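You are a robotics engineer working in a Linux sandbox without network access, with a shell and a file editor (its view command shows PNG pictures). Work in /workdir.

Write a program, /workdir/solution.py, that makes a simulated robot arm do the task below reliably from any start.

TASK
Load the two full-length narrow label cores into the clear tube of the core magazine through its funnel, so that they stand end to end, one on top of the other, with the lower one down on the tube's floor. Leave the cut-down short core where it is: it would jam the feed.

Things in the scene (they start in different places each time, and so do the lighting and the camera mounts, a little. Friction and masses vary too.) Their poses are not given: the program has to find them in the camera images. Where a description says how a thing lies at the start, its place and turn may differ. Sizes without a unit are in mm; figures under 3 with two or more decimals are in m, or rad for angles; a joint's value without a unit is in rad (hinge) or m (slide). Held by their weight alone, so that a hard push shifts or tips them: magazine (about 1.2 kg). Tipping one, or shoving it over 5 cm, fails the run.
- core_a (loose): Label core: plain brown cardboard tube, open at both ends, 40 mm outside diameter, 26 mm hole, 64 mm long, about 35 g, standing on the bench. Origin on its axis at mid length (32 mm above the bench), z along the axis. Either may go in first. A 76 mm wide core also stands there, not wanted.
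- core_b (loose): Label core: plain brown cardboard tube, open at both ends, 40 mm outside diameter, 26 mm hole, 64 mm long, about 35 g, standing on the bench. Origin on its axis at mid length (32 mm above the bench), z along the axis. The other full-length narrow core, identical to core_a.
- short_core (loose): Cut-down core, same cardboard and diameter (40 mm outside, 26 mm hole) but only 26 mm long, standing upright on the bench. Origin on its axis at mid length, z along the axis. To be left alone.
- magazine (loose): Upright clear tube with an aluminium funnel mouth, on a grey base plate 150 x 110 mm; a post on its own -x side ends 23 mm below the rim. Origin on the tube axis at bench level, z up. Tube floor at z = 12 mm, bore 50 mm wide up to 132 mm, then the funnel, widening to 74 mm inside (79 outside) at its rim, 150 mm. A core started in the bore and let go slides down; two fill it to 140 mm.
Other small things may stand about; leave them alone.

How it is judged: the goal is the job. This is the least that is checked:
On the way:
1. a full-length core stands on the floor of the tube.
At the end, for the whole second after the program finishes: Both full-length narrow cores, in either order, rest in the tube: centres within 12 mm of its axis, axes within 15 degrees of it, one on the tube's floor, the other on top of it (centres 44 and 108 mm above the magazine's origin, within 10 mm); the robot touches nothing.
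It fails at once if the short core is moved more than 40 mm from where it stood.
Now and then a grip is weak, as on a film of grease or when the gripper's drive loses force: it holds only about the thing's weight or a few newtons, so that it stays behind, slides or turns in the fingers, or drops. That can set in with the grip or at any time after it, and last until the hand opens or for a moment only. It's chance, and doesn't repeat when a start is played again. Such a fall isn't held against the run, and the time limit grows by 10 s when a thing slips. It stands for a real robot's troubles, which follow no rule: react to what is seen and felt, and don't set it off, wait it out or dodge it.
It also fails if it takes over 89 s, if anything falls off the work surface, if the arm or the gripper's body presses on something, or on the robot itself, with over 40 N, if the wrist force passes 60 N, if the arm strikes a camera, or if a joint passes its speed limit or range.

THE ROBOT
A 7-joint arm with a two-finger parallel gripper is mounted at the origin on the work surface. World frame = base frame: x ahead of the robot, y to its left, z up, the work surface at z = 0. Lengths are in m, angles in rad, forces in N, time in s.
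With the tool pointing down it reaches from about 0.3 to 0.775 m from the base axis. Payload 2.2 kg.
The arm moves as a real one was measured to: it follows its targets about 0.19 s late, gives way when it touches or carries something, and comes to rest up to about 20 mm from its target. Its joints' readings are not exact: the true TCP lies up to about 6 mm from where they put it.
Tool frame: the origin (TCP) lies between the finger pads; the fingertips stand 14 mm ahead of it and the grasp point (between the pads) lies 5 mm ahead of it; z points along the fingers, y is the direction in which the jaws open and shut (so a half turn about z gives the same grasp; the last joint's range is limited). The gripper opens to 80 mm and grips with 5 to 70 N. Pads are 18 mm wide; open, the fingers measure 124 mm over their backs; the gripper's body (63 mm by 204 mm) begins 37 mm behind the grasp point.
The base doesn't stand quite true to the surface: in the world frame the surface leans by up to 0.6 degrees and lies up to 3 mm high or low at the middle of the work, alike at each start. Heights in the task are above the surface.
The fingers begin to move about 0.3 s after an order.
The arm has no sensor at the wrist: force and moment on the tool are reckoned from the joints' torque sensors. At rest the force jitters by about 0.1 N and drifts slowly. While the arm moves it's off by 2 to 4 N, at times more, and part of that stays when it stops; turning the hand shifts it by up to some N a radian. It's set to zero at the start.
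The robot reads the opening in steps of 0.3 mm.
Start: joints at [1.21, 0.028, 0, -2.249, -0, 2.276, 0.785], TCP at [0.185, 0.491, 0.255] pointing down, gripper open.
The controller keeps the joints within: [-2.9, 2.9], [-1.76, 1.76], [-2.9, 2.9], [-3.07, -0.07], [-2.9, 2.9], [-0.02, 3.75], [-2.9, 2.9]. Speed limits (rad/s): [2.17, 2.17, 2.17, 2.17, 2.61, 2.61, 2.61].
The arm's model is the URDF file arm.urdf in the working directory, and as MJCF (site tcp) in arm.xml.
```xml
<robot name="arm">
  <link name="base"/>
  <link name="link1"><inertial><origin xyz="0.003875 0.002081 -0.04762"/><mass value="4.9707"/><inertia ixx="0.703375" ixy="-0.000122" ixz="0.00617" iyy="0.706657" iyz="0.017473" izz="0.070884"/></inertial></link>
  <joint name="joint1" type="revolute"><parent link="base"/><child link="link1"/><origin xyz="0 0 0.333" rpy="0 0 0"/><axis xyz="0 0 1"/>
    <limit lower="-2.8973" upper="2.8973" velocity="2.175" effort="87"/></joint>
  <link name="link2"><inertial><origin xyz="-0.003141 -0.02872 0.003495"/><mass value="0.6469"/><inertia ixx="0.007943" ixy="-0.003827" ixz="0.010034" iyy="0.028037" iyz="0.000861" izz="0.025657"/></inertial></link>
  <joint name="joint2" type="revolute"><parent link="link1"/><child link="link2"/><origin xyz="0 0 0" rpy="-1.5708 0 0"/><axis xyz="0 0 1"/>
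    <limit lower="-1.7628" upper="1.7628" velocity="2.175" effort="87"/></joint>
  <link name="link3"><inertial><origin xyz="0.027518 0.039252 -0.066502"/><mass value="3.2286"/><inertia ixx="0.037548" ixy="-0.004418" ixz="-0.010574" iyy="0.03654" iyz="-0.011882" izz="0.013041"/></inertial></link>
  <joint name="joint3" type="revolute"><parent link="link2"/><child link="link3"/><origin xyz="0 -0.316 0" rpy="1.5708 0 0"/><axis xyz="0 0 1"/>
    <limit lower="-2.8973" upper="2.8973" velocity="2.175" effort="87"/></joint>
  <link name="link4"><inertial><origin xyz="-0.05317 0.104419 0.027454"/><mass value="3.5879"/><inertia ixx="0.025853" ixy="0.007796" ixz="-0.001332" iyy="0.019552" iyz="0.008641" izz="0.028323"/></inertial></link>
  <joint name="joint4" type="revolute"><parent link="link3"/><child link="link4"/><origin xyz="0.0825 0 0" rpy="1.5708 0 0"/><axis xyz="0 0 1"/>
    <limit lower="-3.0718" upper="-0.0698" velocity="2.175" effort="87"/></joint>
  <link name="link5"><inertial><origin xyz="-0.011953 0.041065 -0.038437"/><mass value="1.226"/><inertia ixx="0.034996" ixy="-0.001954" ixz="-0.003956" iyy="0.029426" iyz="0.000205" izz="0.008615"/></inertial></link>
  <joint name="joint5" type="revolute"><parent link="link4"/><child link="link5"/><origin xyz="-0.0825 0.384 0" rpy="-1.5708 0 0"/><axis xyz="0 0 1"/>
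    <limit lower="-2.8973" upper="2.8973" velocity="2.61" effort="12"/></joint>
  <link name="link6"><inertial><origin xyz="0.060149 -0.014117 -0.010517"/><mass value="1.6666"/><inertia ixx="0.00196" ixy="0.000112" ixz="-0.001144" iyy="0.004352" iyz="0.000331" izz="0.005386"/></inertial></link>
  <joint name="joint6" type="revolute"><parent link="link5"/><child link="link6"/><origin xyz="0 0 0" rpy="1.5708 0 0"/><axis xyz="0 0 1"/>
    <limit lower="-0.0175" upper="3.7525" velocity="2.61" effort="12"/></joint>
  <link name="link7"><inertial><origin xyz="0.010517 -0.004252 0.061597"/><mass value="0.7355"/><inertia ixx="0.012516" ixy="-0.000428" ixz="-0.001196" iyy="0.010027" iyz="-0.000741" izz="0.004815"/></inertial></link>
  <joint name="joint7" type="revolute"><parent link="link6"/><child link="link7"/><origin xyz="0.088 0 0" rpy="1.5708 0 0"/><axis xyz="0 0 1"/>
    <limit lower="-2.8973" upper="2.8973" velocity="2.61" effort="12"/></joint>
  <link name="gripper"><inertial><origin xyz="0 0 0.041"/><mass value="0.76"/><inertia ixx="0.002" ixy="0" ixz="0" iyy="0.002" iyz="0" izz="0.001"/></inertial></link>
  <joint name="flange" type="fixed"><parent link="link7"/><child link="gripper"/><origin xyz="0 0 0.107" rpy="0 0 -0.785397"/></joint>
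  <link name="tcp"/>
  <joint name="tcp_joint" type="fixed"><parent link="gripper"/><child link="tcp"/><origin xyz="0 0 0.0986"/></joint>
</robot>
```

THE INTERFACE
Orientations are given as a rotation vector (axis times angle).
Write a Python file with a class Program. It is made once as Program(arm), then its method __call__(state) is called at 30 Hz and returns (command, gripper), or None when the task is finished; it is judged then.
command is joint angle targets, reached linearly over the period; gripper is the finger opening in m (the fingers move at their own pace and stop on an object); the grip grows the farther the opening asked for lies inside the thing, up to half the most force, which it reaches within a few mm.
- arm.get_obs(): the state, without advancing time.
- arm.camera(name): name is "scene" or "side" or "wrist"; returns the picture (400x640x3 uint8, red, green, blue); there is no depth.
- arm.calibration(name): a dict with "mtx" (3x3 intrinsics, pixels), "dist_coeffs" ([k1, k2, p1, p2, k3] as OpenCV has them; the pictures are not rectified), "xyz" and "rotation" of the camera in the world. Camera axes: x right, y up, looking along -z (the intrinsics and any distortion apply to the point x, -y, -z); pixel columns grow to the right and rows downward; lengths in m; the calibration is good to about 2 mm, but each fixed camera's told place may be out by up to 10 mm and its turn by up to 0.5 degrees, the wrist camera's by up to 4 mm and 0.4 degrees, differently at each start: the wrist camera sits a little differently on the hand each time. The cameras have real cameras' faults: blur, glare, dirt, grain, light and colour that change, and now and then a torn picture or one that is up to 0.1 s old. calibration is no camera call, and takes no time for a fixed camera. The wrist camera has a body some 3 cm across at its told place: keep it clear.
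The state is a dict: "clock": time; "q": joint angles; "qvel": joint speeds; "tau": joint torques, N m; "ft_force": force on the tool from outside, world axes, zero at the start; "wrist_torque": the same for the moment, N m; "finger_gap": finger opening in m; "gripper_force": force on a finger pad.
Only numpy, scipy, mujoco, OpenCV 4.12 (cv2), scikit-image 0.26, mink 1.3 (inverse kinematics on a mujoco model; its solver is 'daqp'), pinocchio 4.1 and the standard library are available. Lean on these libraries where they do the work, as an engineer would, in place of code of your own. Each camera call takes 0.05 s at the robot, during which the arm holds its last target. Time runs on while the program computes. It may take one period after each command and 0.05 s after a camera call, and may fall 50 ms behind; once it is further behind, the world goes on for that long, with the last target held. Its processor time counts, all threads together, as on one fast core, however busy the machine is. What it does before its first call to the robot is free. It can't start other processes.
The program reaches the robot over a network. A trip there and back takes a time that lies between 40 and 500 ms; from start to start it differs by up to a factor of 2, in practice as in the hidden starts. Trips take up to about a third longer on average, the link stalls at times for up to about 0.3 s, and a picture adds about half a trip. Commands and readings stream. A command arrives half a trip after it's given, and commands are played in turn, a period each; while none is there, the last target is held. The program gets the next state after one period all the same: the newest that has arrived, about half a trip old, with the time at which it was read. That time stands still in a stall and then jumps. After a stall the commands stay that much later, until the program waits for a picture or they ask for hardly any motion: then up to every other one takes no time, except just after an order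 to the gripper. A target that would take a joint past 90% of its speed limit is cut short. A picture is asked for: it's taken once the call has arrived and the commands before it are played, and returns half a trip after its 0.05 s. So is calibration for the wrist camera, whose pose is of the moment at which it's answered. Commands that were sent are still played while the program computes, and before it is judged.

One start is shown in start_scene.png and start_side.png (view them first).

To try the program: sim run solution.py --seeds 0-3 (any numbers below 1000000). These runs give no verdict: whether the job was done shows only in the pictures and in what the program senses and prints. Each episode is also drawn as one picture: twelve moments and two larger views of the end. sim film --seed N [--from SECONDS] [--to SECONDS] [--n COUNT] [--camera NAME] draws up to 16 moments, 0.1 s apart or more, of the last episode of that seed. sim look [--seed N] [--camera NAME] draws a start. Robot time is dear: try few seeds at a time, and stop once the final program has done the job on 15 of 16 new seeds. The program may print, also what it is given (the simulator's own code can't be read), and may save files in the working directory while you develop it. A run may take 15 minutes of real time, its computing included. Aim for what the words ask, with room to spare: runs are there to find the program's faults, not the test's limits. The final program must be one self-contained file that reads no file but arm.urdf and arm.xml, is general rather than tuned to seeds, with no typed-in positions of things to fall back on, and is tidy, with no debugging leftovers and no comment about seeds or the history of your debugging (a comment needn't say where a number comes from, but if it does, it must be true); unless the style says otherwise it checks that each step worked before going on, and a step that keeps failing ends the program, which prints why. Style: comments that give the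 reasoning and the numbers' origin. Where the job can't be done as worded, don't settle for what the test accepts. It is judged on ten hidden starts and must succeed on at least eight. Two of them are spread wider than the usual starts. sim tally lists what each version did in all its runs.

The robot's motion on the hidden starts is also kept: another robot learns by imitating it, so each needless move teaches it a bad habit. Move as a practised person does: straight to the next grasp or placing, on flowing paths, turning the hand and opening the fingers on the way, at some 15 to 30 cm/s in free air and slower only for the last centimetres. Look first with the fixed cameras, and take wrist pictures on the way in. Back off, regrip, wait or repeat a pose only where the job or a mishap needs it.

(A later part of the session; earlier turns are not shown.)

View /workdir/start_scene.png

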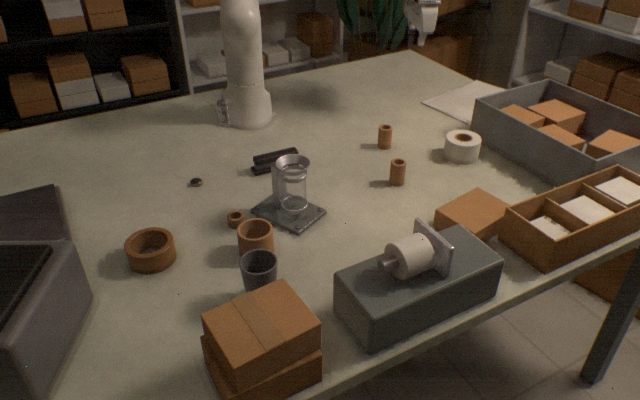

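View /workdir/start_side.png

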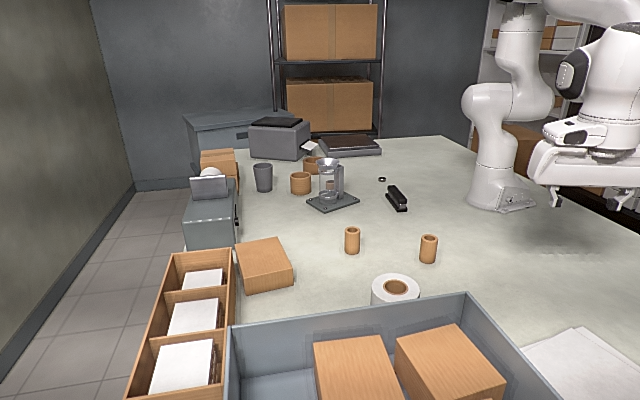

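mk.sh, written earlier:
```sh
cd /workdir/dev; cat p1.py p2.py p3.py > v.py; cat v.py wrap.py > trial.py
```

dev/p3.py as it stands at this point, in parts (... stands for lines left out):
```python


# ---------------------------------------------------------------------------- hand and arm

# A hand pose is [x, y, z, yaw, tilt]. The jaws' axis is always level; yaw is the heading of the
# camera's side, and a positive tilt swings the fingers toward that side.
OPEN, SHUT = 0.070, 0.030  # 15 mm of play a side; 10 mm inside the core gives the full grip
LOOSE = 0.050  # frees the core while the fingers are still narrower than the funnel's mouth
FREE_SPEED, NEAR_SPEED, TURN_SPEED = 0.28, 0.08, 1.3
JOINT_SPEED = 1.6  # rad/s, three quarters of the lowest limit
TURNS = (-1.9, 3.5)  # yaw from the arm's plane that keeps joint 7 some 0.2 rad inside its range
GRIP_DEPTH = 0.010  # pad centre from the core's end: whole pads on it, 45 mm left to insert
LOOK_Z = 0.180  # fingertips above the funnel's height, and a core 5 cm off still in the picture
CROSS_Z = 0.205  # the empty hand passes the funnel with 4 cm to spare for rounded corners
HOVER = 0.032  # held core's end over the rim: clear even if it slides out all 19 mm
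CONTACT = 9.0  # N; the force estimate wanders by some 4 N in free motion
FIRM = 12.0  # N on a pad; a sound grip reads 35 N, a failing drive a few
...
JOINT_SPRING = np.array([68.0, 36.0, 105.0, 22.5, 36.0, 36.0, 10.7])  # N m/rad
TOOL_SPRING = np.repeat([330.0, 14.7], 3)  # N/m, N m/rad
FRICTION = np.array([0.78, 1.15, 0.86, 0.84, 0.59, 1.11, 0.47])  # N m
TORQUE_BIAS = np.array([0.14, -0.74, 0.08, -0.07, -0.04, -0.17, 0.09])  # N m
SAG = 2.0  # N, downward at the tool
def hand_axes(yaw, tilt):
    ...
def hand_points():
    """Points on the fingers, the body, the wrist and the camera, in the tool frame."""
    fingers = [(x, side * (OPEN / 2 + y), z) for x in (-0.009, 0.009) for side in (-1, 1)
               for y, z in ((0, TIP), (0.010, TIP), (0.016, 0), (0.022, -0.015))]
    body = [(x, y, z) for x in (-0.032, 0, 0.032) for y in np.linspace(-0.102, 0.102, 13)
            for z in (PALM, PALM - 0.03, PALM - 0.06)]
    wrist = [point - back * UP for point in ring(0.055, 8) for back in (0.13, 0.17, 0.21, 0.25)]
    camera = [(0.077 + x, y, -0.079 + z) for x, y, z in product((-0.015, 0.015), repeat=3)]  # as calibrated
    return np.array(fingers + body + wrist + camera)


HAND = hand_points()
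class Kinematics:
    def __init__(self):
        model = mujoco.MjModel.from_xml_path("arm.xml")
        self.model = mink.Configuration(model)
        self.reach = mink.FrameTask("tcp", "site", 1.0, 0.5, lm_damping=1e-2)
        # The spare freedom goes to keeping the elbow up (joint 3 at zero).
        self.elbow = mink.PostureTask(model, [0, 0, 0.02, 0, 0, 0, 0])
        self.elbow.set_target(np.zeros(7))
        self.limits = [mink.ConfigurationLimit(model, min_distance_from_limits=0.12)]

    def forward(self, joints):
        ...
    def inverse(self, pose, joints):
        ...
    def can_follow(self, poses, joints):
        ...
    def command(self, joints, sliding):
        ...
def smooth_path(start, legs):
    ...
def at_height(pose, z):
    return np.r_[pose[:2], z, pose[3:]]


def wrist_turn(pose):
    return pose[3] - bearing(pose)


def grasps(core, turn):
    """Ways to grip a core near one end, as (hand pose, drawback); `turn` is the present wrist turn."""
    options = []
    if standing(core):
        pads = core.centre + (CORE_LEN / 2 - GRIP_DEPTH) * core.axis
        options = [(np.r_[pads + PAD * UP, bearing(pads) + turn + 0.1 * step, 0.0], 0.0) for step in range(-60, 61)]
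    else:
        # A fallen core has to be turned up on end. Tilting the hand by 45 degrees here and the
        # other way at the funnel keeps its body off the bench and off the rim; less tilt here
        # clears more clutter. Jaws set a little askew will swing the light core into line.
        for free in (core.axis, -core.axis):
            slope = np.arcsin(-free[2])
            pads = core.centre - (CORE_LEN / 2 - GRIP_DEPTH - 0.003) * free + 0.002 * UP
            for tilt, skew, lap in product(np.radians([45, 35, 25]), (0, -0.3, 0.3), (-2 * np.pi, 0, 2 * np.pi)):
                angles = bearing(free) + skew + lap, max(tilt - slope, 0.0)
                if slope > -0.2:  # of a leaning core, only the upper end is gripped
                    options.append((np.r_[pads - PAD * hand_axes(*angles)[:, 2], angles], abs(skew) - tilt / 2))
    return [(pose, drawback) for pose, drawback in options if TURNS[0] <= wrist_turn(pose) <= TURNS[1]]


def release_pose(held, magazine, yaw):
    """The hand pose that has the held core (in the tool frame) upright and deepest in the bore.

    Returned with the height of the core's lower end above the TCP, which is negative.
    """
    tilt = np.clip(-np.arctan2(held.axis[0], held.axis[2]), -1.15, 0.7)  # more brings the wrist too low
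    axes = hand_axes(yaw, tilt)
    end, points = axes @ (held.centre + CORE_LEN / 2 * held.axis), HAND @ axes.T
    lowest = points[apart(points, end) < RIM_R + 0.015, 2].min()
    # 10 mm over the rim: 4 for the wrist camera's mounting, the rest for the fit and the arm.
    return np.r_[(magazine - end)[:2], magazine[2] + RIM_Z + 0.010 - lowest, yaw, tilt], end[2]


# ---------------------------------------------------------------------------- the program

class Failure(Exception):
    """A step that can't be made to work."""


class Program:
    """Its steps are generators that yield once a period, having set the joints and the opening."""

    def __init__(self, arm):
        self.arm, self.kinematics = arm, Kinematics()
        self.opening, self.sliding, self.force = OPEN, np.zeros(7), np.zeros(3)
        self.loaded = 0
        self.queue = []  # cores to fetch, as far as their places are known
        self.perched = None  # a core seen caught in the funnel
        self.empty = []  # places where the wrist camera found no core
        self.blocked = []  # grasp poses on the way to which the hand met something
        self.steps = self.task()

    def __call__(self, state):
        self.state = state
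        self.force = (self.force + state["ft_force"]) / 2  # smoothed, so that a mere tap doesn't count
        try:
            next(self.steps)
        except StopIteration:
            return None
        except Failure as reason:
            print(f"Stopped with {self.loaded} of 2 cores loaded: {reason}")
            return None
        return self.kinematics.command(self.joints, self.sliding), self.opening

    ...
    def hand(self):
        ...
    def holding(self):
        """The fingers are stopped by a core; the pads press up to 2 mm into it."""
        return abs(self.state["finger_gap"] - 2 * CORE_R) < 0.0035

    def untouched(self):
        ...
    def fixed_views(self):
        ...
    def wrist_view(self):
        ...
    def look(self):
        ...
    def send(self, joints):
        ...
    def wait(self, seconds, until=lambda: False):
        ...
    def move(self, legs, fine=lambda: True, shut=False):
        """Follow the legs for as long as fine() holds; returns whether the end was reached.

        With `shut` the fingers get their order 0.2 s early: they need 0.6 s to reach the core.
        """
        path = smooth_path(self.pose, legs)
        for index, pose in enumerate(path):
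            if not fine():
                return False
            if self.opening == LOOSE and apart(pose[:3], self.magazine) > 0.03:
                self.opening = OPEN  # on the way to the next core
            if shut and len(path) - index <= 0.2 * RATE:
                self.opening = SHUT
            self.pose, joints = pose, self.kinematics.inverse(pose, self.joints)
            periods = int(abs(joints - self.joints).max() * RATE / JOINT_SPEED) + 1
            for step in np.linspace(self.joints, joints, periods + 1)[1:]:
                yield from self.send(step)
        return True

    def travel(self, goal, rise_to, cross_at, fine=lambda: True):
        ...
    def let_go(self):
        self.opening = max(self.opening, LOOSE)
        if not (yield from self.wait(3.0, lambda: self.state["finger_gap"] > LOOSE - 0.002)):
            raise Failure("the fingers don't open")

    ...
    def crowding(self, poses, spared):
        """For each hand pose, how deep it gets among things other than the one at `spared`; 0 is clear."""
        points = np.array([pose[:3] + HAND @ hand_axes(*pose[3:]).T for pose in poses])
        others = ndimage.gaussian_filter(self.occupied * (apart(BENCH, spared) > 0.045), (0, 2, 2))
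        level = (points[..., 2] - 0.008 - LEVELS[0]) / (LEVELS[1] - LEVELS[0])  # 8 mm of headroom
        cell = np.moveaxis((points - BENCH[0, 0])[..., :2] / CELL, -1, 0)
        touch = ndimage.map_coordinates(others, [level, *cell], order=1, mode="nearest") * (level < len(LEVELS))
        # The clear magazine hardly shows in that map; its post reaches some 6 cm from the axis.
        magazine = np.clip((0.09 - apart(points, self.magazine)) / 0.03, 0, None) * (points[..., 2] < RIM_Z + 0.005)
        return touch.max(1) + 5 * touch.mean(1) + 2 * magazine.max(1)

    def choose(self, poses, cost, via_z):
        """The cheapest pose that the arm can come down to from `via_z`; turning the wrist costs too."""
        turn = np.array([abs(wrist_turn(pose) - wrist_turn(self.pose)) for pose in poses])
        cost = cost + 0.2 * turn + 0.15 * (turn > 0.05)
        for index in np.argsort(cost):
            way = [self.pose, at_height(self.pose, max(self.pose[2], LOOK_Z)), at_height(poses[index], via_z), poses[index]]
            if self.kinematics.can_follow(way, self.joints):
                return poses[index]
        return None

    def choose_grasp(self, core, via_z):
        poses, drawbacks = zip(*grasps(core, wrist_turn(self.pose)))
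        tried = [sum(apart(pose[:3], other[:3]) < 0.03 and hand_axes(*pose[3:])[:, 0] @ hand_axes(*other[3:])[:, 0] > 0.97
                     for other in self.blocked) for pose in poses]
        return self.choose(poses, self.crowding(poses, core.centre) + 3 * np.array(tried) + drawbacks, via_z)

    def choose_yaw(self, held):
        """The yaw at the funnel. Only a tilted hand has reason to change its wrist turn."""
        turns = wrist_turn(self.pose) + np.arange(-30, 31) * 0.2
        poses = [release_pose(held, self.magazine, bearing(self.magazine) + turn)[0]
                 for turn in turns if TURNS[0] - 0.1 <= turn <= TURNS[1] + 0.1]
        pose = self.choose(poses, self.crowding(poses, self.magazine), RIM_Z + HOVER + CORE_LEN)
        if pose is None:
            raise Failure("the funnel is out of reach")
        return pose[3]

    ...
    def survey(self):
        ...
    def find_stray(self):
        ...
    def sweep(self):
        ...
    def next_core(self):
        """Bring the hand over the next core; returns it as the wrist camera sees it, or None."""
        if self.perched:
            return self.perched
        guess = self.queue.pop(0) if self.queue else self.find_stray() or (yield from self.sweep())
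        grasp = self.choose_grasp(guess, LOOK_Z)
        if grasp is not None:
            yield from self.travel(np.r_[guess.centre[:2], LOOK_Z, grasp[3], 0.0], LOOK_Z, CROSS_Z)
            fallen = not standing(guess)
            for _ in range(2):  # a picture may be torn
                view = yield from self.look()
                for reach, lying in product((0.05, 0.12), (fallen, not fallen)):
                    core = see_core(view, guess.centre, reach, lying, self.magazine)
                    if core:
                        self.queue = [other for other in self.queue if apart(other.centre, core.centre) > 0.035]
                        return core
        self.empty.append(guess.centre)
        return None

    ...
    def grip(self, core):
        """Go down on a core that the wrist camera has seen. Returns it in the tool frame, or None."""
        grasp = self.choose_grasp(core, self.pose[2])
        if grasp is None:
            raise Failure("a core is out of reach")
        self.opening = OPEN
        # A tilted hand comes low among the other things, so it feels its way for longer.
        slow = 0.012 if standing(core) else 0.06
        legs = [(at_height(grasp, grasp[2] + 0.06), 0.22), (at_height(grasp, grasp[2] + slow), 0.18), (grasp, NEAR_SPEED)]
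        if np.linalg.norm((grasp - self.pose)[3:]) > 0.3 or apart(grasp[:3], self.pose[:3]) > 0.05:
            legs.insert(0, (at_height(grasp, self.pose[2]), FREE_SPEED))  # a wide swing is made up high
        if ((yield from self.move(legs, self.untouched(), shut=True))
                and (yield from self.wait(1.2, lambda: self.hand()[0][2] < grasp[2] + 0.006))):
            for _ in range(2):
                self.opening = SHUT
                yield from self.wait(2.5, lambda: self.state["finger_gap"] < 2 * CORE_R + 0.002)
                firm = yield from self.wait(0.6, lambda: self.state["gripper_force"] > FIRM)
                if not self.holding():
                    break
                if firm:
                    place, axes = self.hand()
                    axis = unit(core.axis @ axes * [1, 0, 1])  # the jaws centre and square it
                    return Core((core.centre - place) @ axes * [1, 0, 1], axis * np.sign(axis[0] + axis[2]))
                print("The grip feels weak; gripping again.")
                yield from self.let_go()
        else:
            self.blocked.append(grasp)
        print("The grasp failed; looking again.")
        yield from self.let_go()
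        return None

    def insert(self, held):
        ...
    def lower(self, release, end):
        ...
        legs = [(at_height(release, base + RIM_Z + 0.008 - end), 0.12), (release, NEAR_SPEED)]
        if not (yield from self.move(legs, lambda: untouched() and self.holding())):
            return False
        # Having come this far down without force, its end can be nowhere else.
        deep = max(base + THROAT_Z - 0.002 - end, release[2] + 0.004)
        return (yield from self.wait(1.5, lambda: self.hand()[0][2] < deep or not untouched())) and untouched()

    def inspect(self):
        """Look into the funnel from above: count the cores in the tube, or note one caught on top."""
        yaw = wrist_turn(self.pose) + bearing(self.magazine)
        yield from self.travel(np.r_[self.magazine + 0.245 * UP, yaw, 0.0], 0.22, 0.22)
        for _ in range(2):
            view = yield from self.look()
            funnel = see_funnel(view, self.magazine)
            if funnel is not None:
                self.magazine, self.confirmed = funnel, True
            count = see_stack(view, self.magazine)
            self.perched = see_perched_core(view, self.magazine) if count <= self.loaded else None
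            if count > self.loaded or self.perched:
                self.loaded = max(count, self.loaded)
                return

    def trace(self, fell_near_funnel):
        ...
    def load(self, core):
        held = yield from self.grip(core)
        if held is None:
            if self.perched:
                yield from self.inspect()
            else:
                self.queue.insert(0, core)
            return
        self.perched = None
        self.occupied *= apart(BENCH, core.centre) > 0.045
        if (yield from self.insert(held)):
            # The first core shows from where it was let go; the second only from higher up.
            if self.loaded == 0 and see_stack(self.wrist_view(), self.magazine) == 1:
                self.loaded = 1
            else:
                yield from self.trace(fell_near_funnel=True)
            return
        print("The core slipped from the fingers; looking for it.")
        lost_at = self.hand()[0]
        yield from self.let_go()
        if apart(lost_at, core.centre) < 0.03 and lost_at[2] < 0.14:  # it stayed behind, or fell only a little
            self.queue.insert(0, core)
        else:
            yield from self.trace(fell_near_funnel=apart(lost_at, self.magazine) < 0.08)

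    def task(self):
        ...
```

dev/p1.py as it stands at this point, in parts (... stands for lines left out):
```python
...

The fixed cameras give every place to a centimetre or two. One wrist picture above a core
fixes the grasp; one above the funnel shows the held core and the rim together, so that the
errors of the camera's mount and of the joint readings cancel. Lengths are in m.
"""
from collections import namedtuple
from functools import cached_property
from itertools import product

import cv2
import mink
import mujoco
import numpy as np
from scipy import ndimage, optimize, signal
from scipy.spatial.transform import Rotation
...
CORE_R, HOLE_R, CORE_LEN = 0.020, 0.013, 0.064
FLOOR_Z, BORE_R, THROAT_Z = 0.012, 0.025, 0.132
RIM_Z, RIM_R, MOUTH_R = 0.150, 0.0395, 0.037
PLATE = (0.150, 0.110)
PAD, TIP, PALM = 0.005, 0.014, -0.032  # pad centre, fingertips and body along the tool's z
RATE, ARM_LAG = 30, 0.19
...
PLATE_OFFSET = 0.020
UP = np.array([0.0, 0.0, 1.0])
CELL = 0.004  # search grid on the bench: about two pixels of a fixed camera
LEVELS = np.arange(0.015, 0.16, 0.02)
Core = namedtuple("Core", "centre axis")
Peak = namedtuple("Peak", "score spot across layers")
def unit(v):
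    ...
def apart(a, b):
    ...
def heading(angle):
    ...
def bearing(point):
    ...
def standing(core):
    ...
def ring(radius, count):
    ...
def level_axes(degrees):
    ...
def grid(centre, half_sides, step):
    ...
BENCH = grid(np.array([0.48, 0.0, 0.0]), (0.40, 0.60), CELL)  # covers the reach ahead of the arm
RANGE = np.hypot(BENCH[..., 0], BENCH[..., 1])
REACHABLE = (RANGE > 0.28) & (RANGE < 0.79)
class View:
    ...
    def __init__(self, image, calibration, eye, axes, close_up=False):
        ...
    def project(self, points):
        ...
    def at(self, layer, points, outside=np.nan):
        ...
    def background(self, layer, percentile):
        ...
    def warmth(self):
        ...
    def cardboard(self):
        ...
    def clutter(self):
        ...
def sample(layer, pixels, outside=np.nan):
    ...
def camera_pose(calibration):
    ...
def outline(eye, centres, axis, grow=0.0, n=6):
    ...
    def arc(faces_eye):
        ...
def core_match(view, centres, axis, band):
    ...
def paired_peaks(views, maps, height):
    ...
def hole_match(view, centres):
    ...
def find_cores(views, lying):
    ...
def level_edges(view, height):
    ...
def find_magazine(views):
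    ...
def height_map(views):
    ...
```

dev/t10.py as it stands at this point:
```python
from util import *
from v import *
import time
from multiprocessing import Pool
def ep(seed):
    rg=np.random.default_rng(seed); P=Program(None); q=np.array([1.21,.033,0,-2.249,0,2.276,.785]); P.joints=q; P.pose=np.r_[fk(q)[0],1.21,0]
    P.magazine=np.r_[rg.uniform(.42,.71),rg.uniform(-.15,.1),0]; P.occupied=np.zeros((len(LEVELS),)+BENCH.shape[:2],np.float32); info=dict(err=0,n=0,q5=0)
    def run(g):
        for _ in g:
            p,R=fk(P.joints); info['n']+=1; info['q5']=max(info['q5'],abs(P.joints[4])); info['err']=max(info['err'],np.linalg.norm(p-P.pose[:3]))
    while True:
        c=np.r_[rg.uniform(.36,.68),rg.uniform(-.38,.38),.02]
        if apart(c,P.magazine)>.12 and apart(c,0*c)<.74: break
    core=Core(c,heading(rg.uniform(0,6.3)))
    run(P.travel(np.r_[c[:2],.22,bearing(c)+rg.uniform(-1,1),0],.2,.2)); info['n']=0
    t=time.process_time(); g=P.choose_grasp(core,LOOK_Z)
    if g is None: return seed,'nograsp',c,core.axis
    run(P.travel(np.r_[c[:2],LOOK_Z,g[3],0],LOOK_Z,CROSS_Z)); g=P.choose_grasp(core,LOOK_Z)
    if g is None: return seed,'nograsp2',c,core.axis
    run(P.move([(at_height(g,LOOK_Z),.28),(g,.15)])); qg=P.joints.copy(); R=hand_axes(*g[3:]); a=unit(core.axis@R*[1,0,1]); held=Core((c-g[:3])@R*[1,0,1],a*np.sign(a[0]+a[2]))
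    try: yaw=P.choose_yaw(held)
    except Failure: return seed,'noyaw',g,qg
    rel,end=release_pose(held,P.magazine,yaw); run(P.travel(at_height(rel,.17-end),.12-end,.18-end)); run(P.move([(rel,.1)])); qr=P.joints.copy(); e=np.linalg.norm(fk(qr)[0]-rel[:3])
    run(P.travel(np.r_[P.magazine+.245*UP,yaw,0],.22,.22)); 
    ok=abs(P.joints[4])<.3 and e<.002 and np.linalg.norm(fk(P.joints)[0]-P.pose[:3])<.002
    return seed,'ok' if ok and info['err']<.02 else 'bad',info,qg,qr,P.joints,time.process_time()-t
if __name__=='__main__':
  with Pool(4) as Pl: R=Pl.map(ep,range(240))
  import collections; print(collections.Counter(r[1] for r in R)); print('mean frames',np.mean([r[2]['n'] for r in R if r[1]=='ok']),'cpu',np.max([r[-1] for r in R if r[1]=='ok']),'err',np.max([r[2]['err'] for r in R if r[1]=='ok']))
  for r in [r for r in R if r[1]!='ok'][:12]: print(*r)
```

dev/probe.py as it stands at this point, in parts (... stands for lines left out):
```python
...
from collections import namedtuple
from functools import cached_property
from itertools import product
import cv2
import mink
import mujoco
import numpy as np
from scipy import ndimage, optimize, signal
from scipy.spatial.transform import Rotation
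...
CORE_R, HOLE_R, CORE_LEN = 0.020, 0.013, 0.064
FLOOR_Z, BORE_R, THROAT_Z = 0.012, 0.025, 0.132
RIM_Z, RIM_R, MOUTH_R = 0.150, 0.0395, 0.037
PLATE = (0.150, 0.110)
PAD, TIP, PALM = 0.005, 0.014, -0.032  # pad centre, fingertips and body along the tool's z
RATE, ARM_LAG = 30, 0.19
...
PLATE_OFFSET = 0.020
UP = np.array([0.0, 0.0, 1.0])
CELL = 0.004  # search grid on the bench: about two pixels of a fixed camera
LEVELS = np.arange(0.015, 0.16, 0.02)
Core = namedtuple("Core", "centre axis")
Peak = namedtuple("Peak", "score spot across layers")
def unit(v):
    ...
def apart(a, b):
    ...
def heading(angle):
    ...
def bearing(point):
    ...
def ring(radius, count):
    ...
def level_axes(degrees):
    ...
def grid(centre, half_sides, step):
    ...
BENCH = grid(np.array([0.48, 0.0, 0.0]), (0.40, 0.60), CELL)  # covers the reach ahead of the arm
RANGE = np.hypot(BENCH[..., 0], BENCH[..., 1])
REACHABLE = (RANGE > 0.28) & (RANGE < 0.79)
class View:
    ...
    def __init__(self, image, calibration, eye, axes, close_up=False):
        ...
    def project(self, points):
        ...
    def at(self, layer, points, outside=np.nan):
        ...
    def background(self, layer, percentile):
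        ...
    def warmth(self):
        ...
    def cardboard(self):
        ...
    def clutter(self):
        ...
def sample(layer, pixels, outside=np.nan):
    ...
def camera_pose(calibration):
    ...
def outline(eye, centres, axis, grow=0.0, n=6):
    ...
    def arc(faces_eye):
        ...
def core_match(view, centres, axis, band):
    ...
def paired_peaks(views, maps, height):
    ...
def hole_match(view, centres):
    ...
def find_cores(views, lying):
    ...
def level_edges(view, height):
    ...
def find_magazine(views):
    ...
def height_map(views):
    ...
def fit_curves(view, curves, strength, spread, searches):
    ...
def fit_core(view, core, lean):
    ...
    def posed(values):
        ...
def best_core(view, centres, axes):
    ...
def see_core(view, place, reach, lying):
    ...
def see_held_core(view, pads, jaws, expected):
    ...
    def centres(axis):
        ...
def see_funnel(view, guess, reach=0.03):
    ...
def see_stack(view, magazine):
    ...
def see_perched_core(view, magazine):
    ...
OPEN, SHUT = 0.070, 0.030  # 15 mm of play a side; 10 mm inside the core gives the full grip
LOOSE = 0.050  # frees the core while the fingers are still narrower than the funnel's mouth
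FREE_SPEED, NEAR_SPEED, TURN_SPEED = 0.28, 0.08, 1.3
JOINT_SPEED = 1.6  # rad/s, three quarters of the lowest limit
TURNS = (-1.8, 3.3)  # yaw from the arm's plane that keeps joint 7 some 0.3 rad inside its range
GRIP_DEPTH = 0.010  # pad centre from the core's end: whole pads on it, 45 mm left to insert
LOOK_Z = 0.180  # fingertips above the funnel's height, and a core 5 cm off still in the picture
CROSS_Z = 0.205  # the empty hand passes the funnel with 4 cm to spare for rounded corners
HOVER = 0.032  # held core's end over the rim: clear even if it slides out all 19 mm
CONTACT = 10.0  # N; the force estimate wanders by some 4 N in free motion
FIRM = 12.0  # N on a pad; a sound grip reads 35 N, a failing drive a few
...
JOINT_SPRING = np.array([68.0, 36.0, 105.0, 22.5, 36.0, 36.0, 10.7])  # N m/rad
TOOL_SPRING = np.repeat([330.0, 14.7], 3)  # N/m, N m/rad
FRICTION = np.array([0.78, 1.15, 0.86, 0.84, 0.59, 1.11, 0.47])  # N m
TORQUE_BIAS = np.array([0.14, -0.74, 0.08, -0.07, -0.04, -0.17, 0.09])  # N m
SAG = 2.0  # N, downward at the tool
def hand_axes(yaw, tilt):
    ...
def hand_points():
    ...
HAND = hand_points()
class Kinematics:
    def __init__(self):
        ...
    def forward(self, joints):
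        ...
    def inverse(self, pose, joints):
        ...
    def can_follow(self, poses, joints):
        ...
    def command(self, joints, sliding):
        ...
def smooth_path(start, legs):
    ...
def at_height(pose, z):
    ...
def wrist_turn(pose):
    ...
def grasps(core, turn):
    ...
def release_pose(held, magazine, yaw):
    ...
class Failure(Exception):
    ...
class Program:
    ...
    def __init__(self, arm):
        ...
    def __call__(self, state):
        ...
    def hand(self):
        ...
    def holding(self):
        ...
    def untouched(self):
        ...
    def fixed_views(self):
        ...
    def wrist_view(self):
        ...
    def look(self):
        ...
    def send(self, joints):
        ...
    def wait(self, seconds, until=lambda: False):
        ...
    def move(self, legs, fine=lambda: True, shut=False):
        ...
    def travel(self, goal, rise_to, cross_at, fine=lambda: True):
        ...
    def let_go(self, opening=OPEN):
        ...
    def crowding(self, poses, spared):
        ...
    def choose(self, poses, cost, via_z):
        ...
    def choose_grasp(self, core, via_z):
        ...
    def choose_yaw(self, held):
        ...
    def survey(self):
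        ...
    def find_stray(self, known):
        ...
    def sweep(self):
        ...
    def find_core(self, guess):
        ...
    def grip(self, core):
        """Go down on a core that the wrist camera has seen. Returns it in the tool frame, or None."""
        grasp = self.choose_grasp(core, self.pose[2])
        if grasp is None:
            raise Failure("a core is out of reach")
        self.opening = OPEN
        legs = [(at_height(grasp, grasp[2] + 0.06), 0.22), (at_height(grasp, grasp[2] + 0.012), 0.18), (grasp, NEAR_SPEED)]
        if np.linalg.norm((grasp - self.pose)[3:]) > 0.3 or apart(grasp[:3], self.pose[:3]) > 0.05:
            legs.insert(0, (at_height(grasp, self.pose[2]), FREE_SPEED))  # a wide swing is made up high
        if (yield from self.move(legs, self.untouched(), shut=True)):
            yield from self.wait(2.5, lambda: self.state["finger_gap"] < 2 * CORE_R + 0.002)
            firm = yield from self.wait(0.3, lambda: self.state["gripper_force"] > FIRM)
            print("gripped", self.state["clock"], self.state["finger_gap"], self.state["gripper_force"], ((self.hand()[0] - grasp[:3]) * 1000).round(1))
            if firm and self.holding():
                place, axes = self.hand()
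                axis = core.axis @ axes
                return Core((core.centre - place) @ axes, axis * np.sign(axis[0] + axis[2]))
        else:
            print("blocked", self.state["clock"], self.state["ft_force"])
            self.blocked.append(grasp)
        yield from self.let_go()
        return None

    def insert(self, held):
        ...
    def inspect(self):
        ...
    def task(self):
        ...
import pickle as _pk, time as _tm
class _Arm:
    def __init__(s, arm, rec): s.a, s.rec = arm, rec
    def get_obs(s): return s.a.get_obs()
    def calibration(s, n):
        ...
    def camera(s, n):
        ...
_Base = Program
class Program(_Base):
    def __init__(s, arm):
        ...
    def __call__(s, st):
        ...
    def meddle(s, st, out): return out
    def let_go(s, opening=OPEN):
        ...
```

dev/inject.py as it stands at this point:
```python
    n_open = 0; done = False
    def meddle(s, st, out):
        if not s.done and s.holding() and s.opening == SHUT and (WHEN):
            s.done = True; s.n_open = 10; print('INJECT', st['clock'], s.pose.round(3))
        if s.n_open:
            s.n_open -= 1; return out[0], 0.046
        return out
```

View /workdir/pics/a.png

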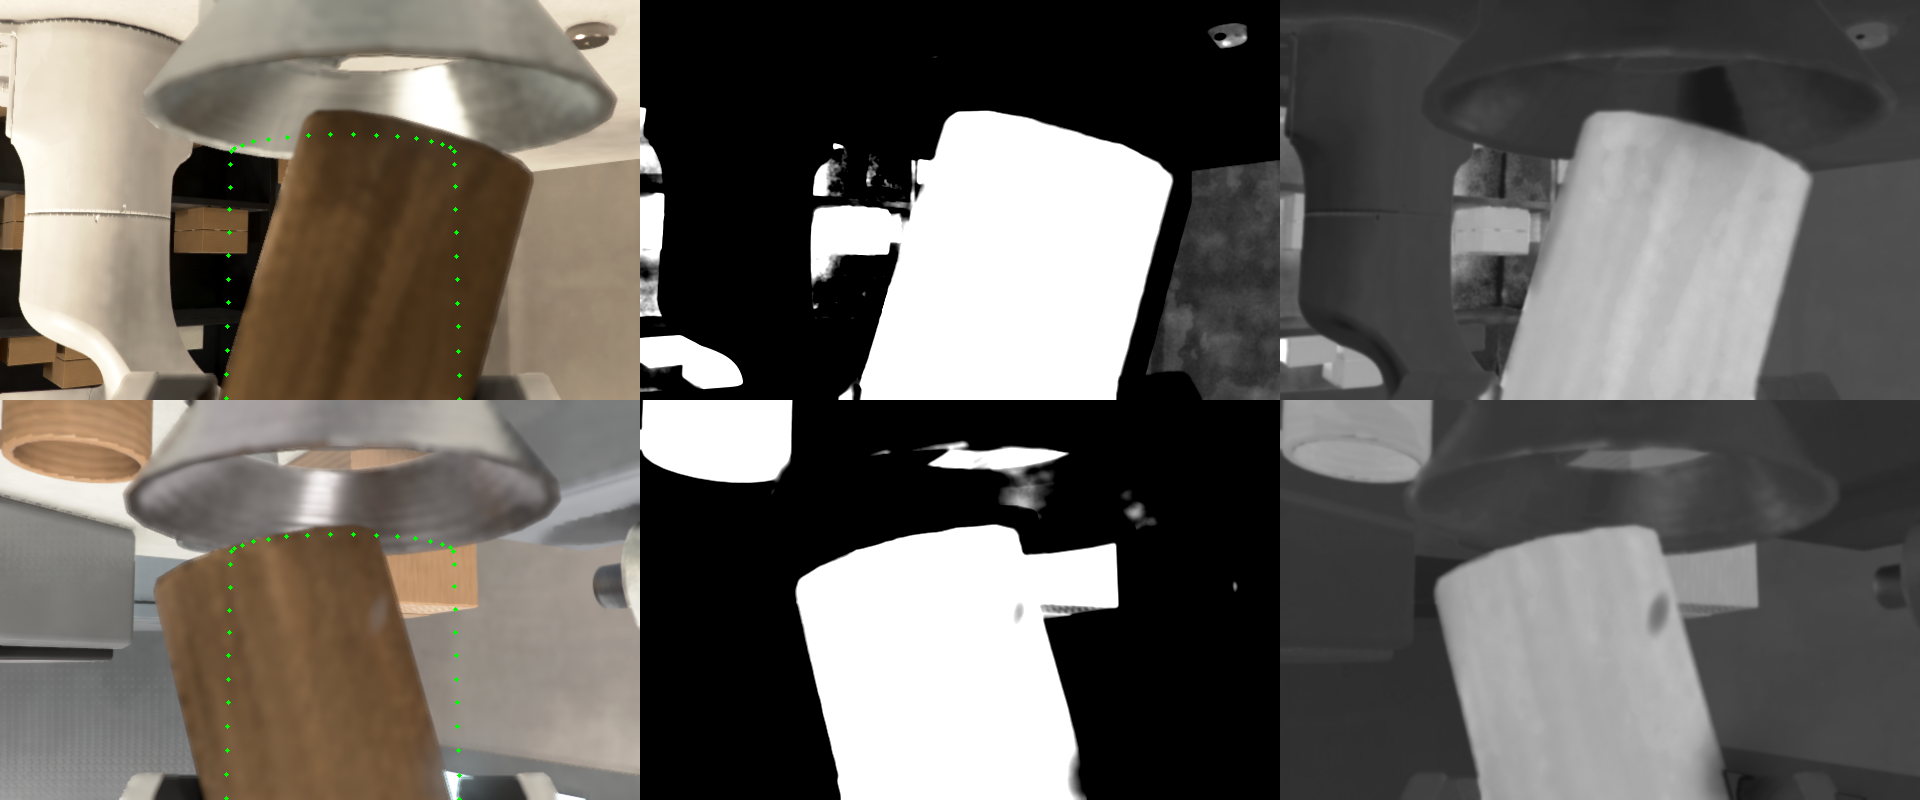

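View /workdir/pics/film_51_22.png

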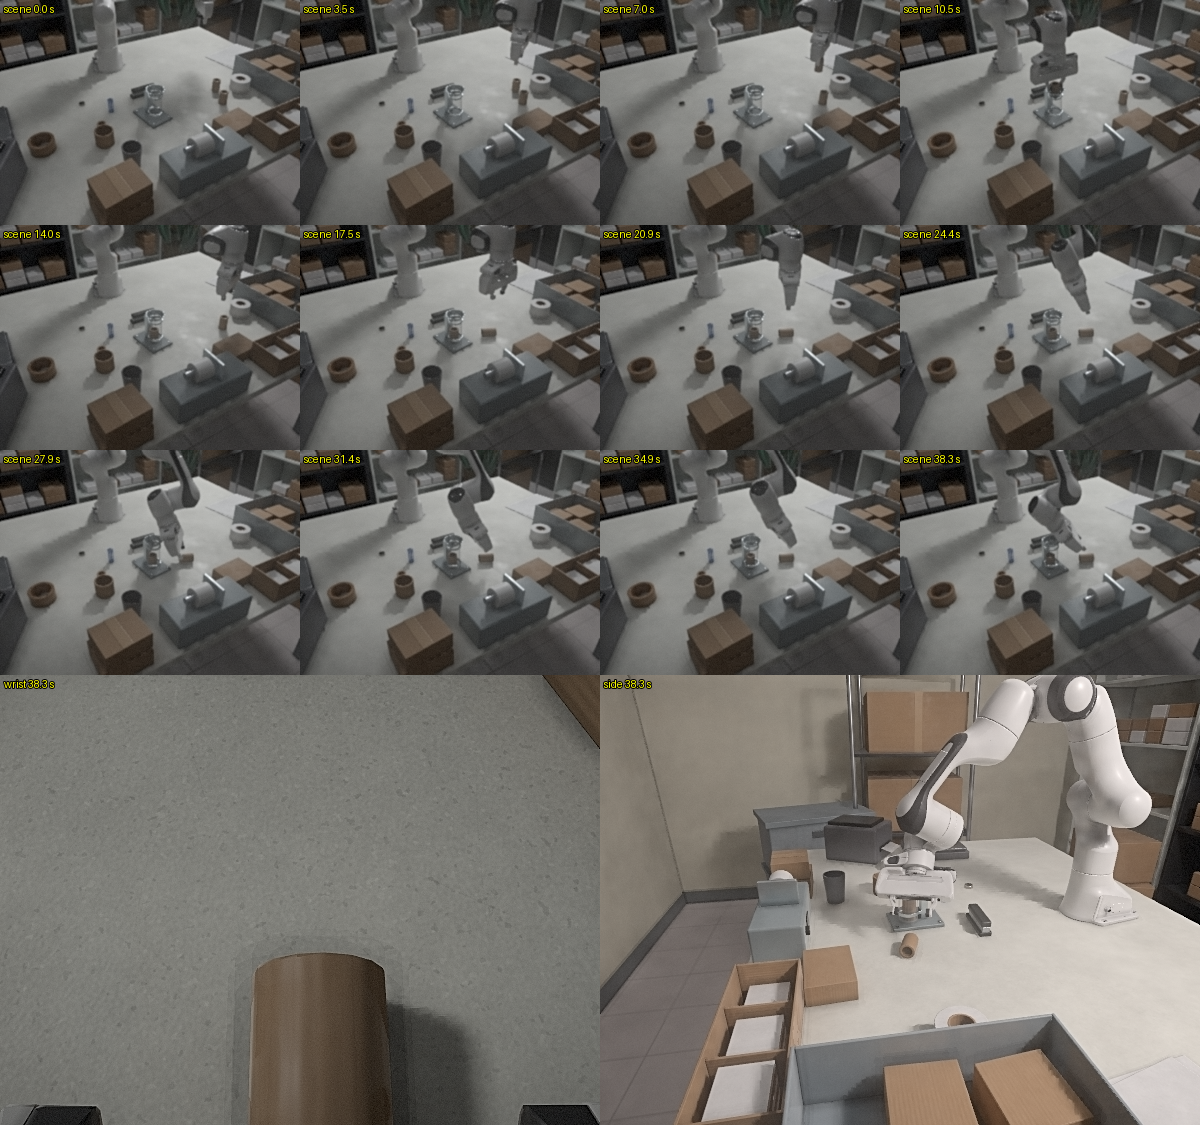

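```bash
cd /workdir/dev; python - <<'E'
def rep(a,b):
    global s
    assert a in s,a
    s=s.replace(a,b)
s=open('p3.py').read()
a=s.index('def grasps('); b=s.index('def release_pose')
s=s[:a]+'''def tilted_grasp(centre, free, tilt):
    """The hand pose on the near end of a fallen core whose other end points along `free`."""
    pads = centre - (CORE_LEN / 2 - GRIP_DEPTH - 0.003) * free  # 3 mm more for the pads' slant
    return np.r_[pads - PAD * hand_axes(bearing(free), tilt)[:, 2], bearing(free), tilt]


def grasps(core, turn):
    """Ways to grip a core, as (hand pose, drawback); `turn` is the present wrist turn."""
    if standing(core):
        pads = core.centre + (CORE_LEN / 2 - GRIP_DEPTH) * core.axis
        options = [(np.r_[pads + PAD * UP, bearing(pads) + turn + 0.1 * step, 0.0], 0.0) for step in range(-60, 61)]
    else:
        # A fallen core has to be turned up on end. Tilting the hand by about 45 degrees here and
        # the other way at the funnel keeps its body off the bench and off the rim. Where there is
        # no room for that, an upright hand can lift it out, at the cost of a second grasp.
        centre = np.r_[core.centre[:2], max(core.centre[2], CORE_R) + 0.002]  # fingertips 9 mm up
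        options = []
        for free in (core.axis, -core.axis):
            slope = np.arcsin(-free[2])
            if slope > -0.2:  # of a leaning core, only the upper end is gripped
                options += [(tilted_grasp(centre, free, max(tilt - slope, 0.0)), 0.8 - tilt) for tilt in (0.8, 0.6)]
            if abs(slope) < 0.2:
                options += [(np.r_[centre + PAD * UP, bearing(free) + skew, 0.0], 0.6 + abs(skew))
                            for skew in (0, -0.3, 0.3)]
        options = [(pose + [0, 0, 0, lap * 2 * np.pi, 0], drawback) for pose, drawback in options for lap in (-1, 0, 1)]
    return [(pose, drawback) for pose, drawback in options if TURNS[0] <= wrist_turn(pose) <= TURNS[1]]


'''+s[b:]
rep("""        magazine = np.clip((0.09 - apart(points, self.magazine)) / 0.03, 0, None) * (points[..., 2] < RIM_Z + 0.005)
        return touch.max(1) + 5 * touch.mean(1) + 2 * magazine.max(1)""","""        below_rim = points[..., 2] < self.magazine[2] + RIM_Z + 0.003
        magazine = np.clip((0.09 - apart(points, self.magazine)) / 0.03, 0, None) * below_rim
        cost = touch.max(1) + 5 * touch.mean(1) + 2 * magazine.max(1) ** 2
        return np.where(magazine.max(1) < 1.4, cost, np.inf)  # within 48 mm it would hit the funnel""")
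rep("""        for index in np.argsort(cost):
""","""        for index in np.argsort(cost)[:np.isfinite(cost).sum()]:
""")
rep("ring(0.055, 8)","ring(0.06, 12)")
rep("""                    axis = unit(core.axis @ axes * [1, 0, 1])  # the jaws centre and square it
""","""                    axis = unit(core.axis @ axes * [1, 0, 1])  # it lies centred between the jaws
""")
rep("""        # A tilted hand comes low among the other things, so it feels its way for longer.
""","""        # For a fallen core the hand comes low among the other things, so it feels its way longer.
""")
rep("""    def inspect(self):""",'''    def lay_down(self, held):
        """Put a core held crosswise on clear bench, lying across the arm's plane, for a tilted grasp."""
        taken = ndimage.maximum_filter(self.occupied[0], round(0.12 / CELL))
        room = (abs(RANGE - 0.5) < 0.12) & (BENCH[..., 0] > 0.3) & (apart(BENCH, self.magazine) > 0.17)
        room, spots, taken = room[::10, ::10], BENCH[::10, ::10], taken[::10, ::10]
        spots, taken = np.repeat(spots[room], 2, 0) + CORE_R * UP, np.repeat(taken[room], 2)
        yaws = [bearing(spot) + turn for spot, turn in zip(spots, cycle((-1.2, 1.2)))]
        later = [tilted_grasp(spot, heading(yaw), 0.8) for spot, yaw in zip(spots, yaws)]
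        poses = [np.r_[spot + (held.centre[2] + 0.003) * UP, yaw, 0.0] for spot, yaw in zip(spots, yaws)]
        cost = self.crowding(later, self.magazine) + 3 * taken + 2 * apart(spots, self.pose[:3])
        pose = self.choose(poses, cost, LOOK_Z)
        if pose is None:
            raise Failure("there is no room to regrip a fallen core")
        if (yield from self.travel(at_height(pose, 0.13), LOOK_Z, CROSS_Z, self.holding)):
            yield from self.move([(at_height(pose, pose[2] + 0.02), 0.18), (pose, NEAR_SPEED)], self.untouched())
        if self.holding():
            self.queue.insert(0, Core(np.r_[pose[:2], CORE_R], heading(pose[3])))
        yield from self.let_go()

    def inspect(self):''')
rep("""        if (yield from self.insert(held)):
""","""        if held.axis[2] < 0.3:
            yield from self.lay_down(held)
            return
        if (yield from self.insert(held)):
""")
open('p3.py','w').write(s)
s=open('p1.py').read()
rep("import product","import cycle, product")
open('p1.py','w').write(s)
t=open('t10.py').read()
t=t.replace("if apart(c,P.magazine)>.12","if apart(c,P.magazine)>.11").replace("    try: yaw","""    if held.axis[2]<.3:
        P.state={'finger_gap':.04}; P.let_go=lambda: iter(()); run(P.lay_down(held)); core=P.queue[0]; c=core.centre; run(P.travel(at_height(P.pose,LOOK_Z),LOOK_Z,CROSS_Z)); g=P.choose_grasp(core,LOOK_Z); info['re']=1
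        if g[4]<.3: return seed,'again',c,P.magazine
        run(P.move([(at_height(g,LOOK_Z),.28),(g,.15)])); R=hand_axes(*g[3:]); a=unit(core.axis@R*[1,0,1]); held=Core((c-g[:3])@R*[1,0,1],a*np.sign(a[0]+a[2]))
    try: yaw""").replace("'nograsp',c,core.axis","'nograsp',apart(c,P.magazine),unit(c-P.magazine)@core.axis").replace("print('mean frames'","print('regrips',sum('re' in r[2] for r in R if r[1]=='ok'),'mean frames'")
open('t10.py','w').write(t)
E
sh mk.sh; OMP_NUM_THREADS=1 python t10.py
```

```text
Counter({'ok': 198, 'again': 35, 'nograsp': 6, 'bad': 1})
regrips 74 mean frames 341.8787878787879 cpu 0.46438486299999937 err 0.008535422645696712
3 again [0.6  0.08 0.02] [ 0.4448 -0.0908  0.    ]
12 again [ 0.44 -0.24  0.02] [0.4927 0.0867 0.    ]
17 nograsp 0.12694920206060242 -0.13958263087483555
31 again [0.56 0.   0.02] [ 0.6819 -0.1331  0.    ]
38 again [0.6  0.12 0.02] [ 0.5609 -0.0876  0.    ]
40 again [0.52 0.32 0.02] [0.6317 0.0234 0.    ]
43 again [0.36 0.24 0.02] [ 0.6092 -0.1391  0.    ]
46 again [0.44 0.08 0.02] [ 0.6826 -0.1307  0.    ]
54 nograsp 0.12680452578766857 -0.34199998414249744
56 again [0.6  0.12 0.02] [ 0.6306 -0.1458  0.    ]
58 again [ 0.44 -0.24  0.02] [0.5096 0.07   0.    ]
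61 nograsp 0.12483629928637774 0.029493057891936268
```

```bash
cd /workdir/dev; python - <<'E'
def rep(a,b):
    global s
    assert a in s,a
    s=s.replace(a,b)
s=open('p3.py').read()
rep("cycle((-1.2, 1.2))","cycle((-1.7, 1.7))")
rep("""0.6 + abs(skew))
                            for skew in (0, -0.3, 0.3)]
""","""1.0 + abs(skew))
                            for skew in (0, -0.3, 0.3)]
                # By its two ends, with the pads on the wall above the hole.
                options.append((np.r_[centre + (PAD + 0.010) * UP, bearing(free) + np.pi / 2, 0.0], 1.2))
""")
rep("""OPEN, SHUT = 0.070, 0.030  # 15 mm of play a side; 10 mm inside the core gives the full grip
LOOSE = 0.050  # frees the core while the fingers are still narrower than the funnel's mouth
""","""# Finger openings are given beyond the width that is gripped.
OPEN, SHUT = 0.030, -0.010  # 15 mm of play a side; 10 mm inside the core gives the full grip
LOOSE = 0.010  # frees the core while the fingers are still narrower than the funnel's mouth
""")
rep("side * (OPEN / 2 + y)","side * (CORE_R + OPEN / 2 + y)")
rep("""        self.opening, self.sliding, self.force = OPEN, np.zeros(7), np.zeros(3)
""","""        self.width, self.opening = 2 * CORE_R, OPEN
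        self.sliding, self.force = np.zeros(7), np.zeros(3)
""")
rep("self.sliding), self.opening","self.sliding), min(self.width + self.opening, 0.080)")
rep("""abs(self.state["finger_gap"] - 2 * CORE_R) < 0.0035""","""abs(self.state["finger_gap"] - self.width) < 0.0035""")
rep("""self.state["finger_gap"] > LOOSE - 0.002""","""self.state["finger_gap"] > self.width + 0.008""")
rep("""self.state["finger_gap"] < 2 * CORE_R + 0.002""","""self.state["finger_gap"] < self.width + 0.002""")
rep("""        self.opening = OPEN
        # For a""","""        by_ends = abs(core.axis @ hand_axes(*grasp[3:])[:, 1]) > 0.8
        self.width, self.opening = CORE_LEN if by_ends else 2 * CORE_R, OPEN
        # For a""")
rep("""                    axis = unit(core.axis @ axes * [1, 0, 1])  # it lies centred between the jaws
                    return Core((core.centre - place) @ axes * [1, 0, 1], axis * np.sign(axis[0] + axis[2]))""","""                    axis = core.axis @ axes
                    centre = (core.centre - place) @ axes * [1, 0, 1]  # the jaws have centred it
                    return Core(centre, axis if axis[0] + axis[2] > 0 else -axis)""")
rep("""        poses = [np.r_[spot + (held.centre[2] + 0.003) * UP, yaw, 0.0] for spot, yaw in zip(spots, yaws)]
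""","""        askew = np.arctan2(held.axis[1], held.axis[0])
        poses = [np.r_[spot + (held.centre[2] + 0.003) * UP, yaw + askew, 0.0] for spot, yaw in zip(spots, yaws)]
""")
rep("heading(pose[3])))","heading(pose[3] - askew)))")
open('p3.py','w').write(s)
t=open('t10.py').read()
t=t.replace("P.magazine)>.11","P.magazine)>.085").replace("a=unit(core.axis@R*[1,0,1])","a=core.axis@R").replace("a*np.sign(a[0]+a[2])","a if a[0]+a[2]>0 else -a")
open('t10.py','w').write(t)
E
sh mk.sh; OMP_NUM_THREADS=1 python t10.py; sed -i 's/return out\[0\], 0.046/return out[0], 0.046/' inject.py
```

```text
Counter({'ok': 224, 'again': 15, 'bad': 1})
regrips 75 mean frames 347.39285714285717 cpu 0.44673836500000164 err 0.008535422645696712
24 again [0.56 0.12 0.02] [ 0.5158 -0.0487  0.    ]
36 again [0.6  0.08 0.02] [ 0.4724 -0.0504  0.    ]
54 again [0.4  0.16 0.02] [ 0.4845 -0.0204  0.    ]
61 again [0.56 0.24 0.02] [0.5286 0.043  0.    ]
69 bad {'err': np.float64(0.16559743750061426), 'n': 324, 'q5': np.float64(0.4320636895405786)} [ 0.1976  1.4416  0.0022 -0.4654  0.1912  1.3393 -2.0289] [ 0.0135  1.414   0.     -0.2092 -0.1317  0.6588  0.6259] [-0.0311  1.2301  0.0001 -0.1898 -0.0001  1.2729  0.6433] 0.403486912
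78 again [0.52 0.28 0.02] [0.5415 0.0788 0.    ]
83 again [0.6  0.04 0.02] [ 0.5118 -0.1388  0.    ]
121 again [0.6  0.12 0.02] [ 0.6035 -0.0755  0.    ]
152 again [0.4  0.08 0.02] [ 0.4834 -0.0849  0.    ]
186 again [0.56 0.2  0.02] [0.5787 0.0087 0.    ]
188 again [0.6  0.12 0.02] [0.4479 0.0299 0.    ]
195 again [ 0.6  -0.12  0.02] [ 0.43   -0.1289  0.    ]
```

```bash
cd /workdir/dev; python - <<'E'
def rep(a,b):
    global s
    assert a in s,a
    s=s.replace(a,b)
s=open('p3.py').read()
rep("cost = self.crowding(later, self.magazine) + 3 * taken","cost = 3 * (self.crowding(later, self.magazine) + taken)")
rep("""        self.model = mink.Configuration(model)
""","""        model.jnt_range[3, 1] = -0.47  # the elbow is straight here; beyond, it would bend backward
        self.model = mink.Configuration(model)
""")
open('p3.py','w').write(s)
E
sh mk.sh; OMP_NUM_THREADS=1 python t10.py
```

```text
Counter({'ok': 222, 'again': 18})
regrips 73 mean frames 346.31081081081084 cpu 0.44066871900000004 err 0.008535422645696712
24 again [0.56 0.12 0.02] [ 0.5158 -0.0487  0.    ]
36 again [0.6  0.08 0.02] [ 0.4724 -0.0504  0.    ]
54 again [0.4  0.16 0.02] [ 0.4845 -0.0204  0.    ]
61 again [0.56 0.24 0.02] [0.5286 0.043  0.    ]
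68 again [0.56 0.24 0.02] [0.5605 0.0621 0.    ]
69 again [0.56 0.16 0.02] [ 0.5883 -0.0183  0.    ]
78 again [0.52 0.28 0.02] [0.5415 0.0788 0.    ]
83 again [0.6  0.04 0.02] [ 0.5118 -0.1388  0.    ]
87 again [0.4  0.08 0.02] [0.5855 0.0459 0.    ]
121 again [0.6  0.12 0.02] [ 0.6035 -0.0755  0.    ]
152 again [0.4  0.08 0.02] [ 0.4834 -0.0849  0.    ]
186 again [0.56 0.2  0.02] [0.5787 0.0087 0.    ]
```

```bash
cd /workdir/dev; python - <<'E'
def rep(a,b):
    global s
    assert a in s,a
    s=s.replace(a,b)
s=open('p3.py').read()
a=s.index("    def lay_down"); b=s.index("    def inspect")
s=s[:a]+'''    def lay_down(self, held):
        """Put a core held crosswise on clear bench, turned so that the tilted hand can take it."""
        taken = ndimage.maximum_filter(self.occupied[0], round(0.12 / CELL))  # within 6 cm
        room = (abs(RANGE - 0.5) < 0.12) & (BENCH[..., 0] > 0.3) & (apart(BENCH, self.magazine) > 0.17)
        spots = [(BENCH[i, j] + CORE_R * UP, taken[i, j]) for i, j in 10 * np.argwhere(room[::10, ::10])]
        later, cost = [], []
        for (spot, clutter), turn in product(spots, (-1.4, 1.7, 2.6)):
            later.append(tilted_grasp(spot, heading(bearing(spot) + turn), 0.8))
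            later[-1][3] = bearing(spot) + turn
            cost.append(3 * clutter + 2 * apart(spot, self.pose[:3]))
        grasp = self.choose(later, 3 * self.crowding(later, self.magazine) + cost, LOOK_Z)
        if grasp is None:
            raise Failure("there is no room to regrip a fallen core")
        core = Core(np.r_[grasp[:2], CORE_R] + CORE_R * heading(grasp[3]), heading(grasp[3]))
        yaws = grasp[3] + np.arctan2(held.axis[1], held.axis[0]) + np.pi * np.arange(-2, 3)  # either way round
        poses = [np.r_[core.centre + (held.centre[2] + 0.003) * UP, yaw, 0.0] for yaw in yaws]
        pose = self.choose(poses, self.crowding(poses, self.magazine), LOOK_Z)
        if pose is None:
            raise Failure("there is no room to regrip a fallen core")
        if (yield from self.travel(at_height(pose, 0.13), LOOK_Z, CROSS_Z, self.holding)):
            yield from self.move([(at_height(pose, pose[2] + 0.02), 0.18), (pose, NEAR_SPEED)], self.untouched())
        if self.holding():
            self.queue.insert(0, core)
        yield from self.let_go()

'''+s[b:]
rep('''def tilted_grasp(centre, free, tilt):
    """The hand pose on the near end of a fallen core whose other end points along `free`."""
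    pads = centre - (CORE_LEN / 2 - GRIP_DEPTH - 0.003) * free  # 3 mm more for the pads' slant
    return np.r_[pads - PAD * hand_axes(bearing(free), tilt)[:, 2], bearing(free), tilt]
''','''def tilted_grasp(centre, free, yaw, tilt):
    """The hand pose on the near end of a fallen core whose other end points along `free`."""
    pads = centre - (CORE_LEN / 2 - GRIP_DEPTH - 0.003) * free  # 3 mm more for the pads' slant
    return np.r_[pads - PAD * hand_axes(yaw, tilt)[:, 2], yaw, tilt]
''')
rep("""                options += [(tilted_grasp(centre, free, max(tilt - slope, 0.0)), 0.8 - tilt) for tilt in (0.8, 0.6)]""","""                options += [(tilted_grasp(centre, free, bearing(free), max(tilt - slope, 0.0)), 0.8 - tilt)
                            for tilt in (0.8, 0.6)]""")
rep("""            later.append(tilted_grasp(spot, heading(bearing(spot) + turn), 0.8))
            later[-1][3] = bearing(spot) + turn
""","""            later.append(tilted_grasp(spot, heading(bearing(spot) + turn), bearing(spot) + turn, 0.8))
""")
rep("""        grasp = self.choose(later, 3 * self.crowding(later, self.magazine) + cost, LOOK_Z)
        if grasp is None:
            raise Failure("there is no room to regrip a fallen core")
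""","""        grasp = self.choose(later, 3 * self.crowding(later, self.magazine) + cost, LOOK_Z, "a place to regrip")
""")
rep("""        pose = self.choose(poses, self.crowding(poses, self.magazine), LOOK_Z)
        if pose is None:
            raise Failure("there is no room to regrip a fallen core")
""","""        pose = self.choose(poses, self.crowding(poses, self.magazine), LOOK_Z, "a place to regrip")
""")
rep("def choose(self, poses, cost, via_z):","def choose(self, poses, cost, via_z, what):")
rep("""                return poses[index]
        return None
""","""                return poses[index]
        raise Unreachable(f"the hand can't get to {what}")
""")
rep("+ drawbacks, via_z)",'+ drawbacks, via_z, "a core")')
rep("""        pose = self.choose(poses, self.crowding(poses, self.magazine), RIM_Z + HOVER + CORE_LEN)
        if pose is None:
            raise Failure("the funnel is out of reach")
        return pose[3]
""","""        return self.choose(poses, self.crowding(poses, self.magazine), RIM_Z + HOVER + CORE_LEN, "the funnel")[3]
""")
rep("""        if grasp is None:
            raise Failure("a core is out of reach")
""","")
rep('''    """A step that can't be made to work."""
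''','''    """A step that can't be made to work."""


class Unreachable(Failure):
    """No hand pose for a step is both clear of the magazine and within the arm's range."""
''')
a=s.index("        grasp = self.choose_grasp(guess, LOOK_Z)"); b=s.index("        self.empty.append")
s=s[:a]+'''        try:
            yaw = self.choose_grasp(guess, LOOK_Z)[3]
        except Unreachable:  # the guess may be wrong, so it is still worth a look
            yaw = wrist_turn(self.pose) + bearing(guess.centre)
        yield from self.travel(np.r_[guess.centre[:2], LOOK_Z, yaw, 0.0], LOOK_Z, CROSS_Z)
        fallen = not standing(guess)
        for _ in range(2):  # a picture may be torn
            view = yield from self.look()
            for reach, lying in product((0.05, 0.12), (fallen, not fallen)):
                core = see_core(view, guess.centre, reach, lying, self.magazine)
                if core:
                    self.queue = [other for other in self.queue if apart(other.centre, core.centre) > 0.035]
                    return core
'''+s[b:]
open('p3.py','w').write(s)
s=open('p1.py').read()
rep("import cycle, product","import product")
open('p1.py','w').write(s)
E
sh mk.sh; OMP_NUM_THREADS=1 python t10.py
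```

```text
Counter({'ok': 240})
regrips 91 mean frames 358.20416666666665 cpu 0.8481639750000021 err 0.008535422645696712
```

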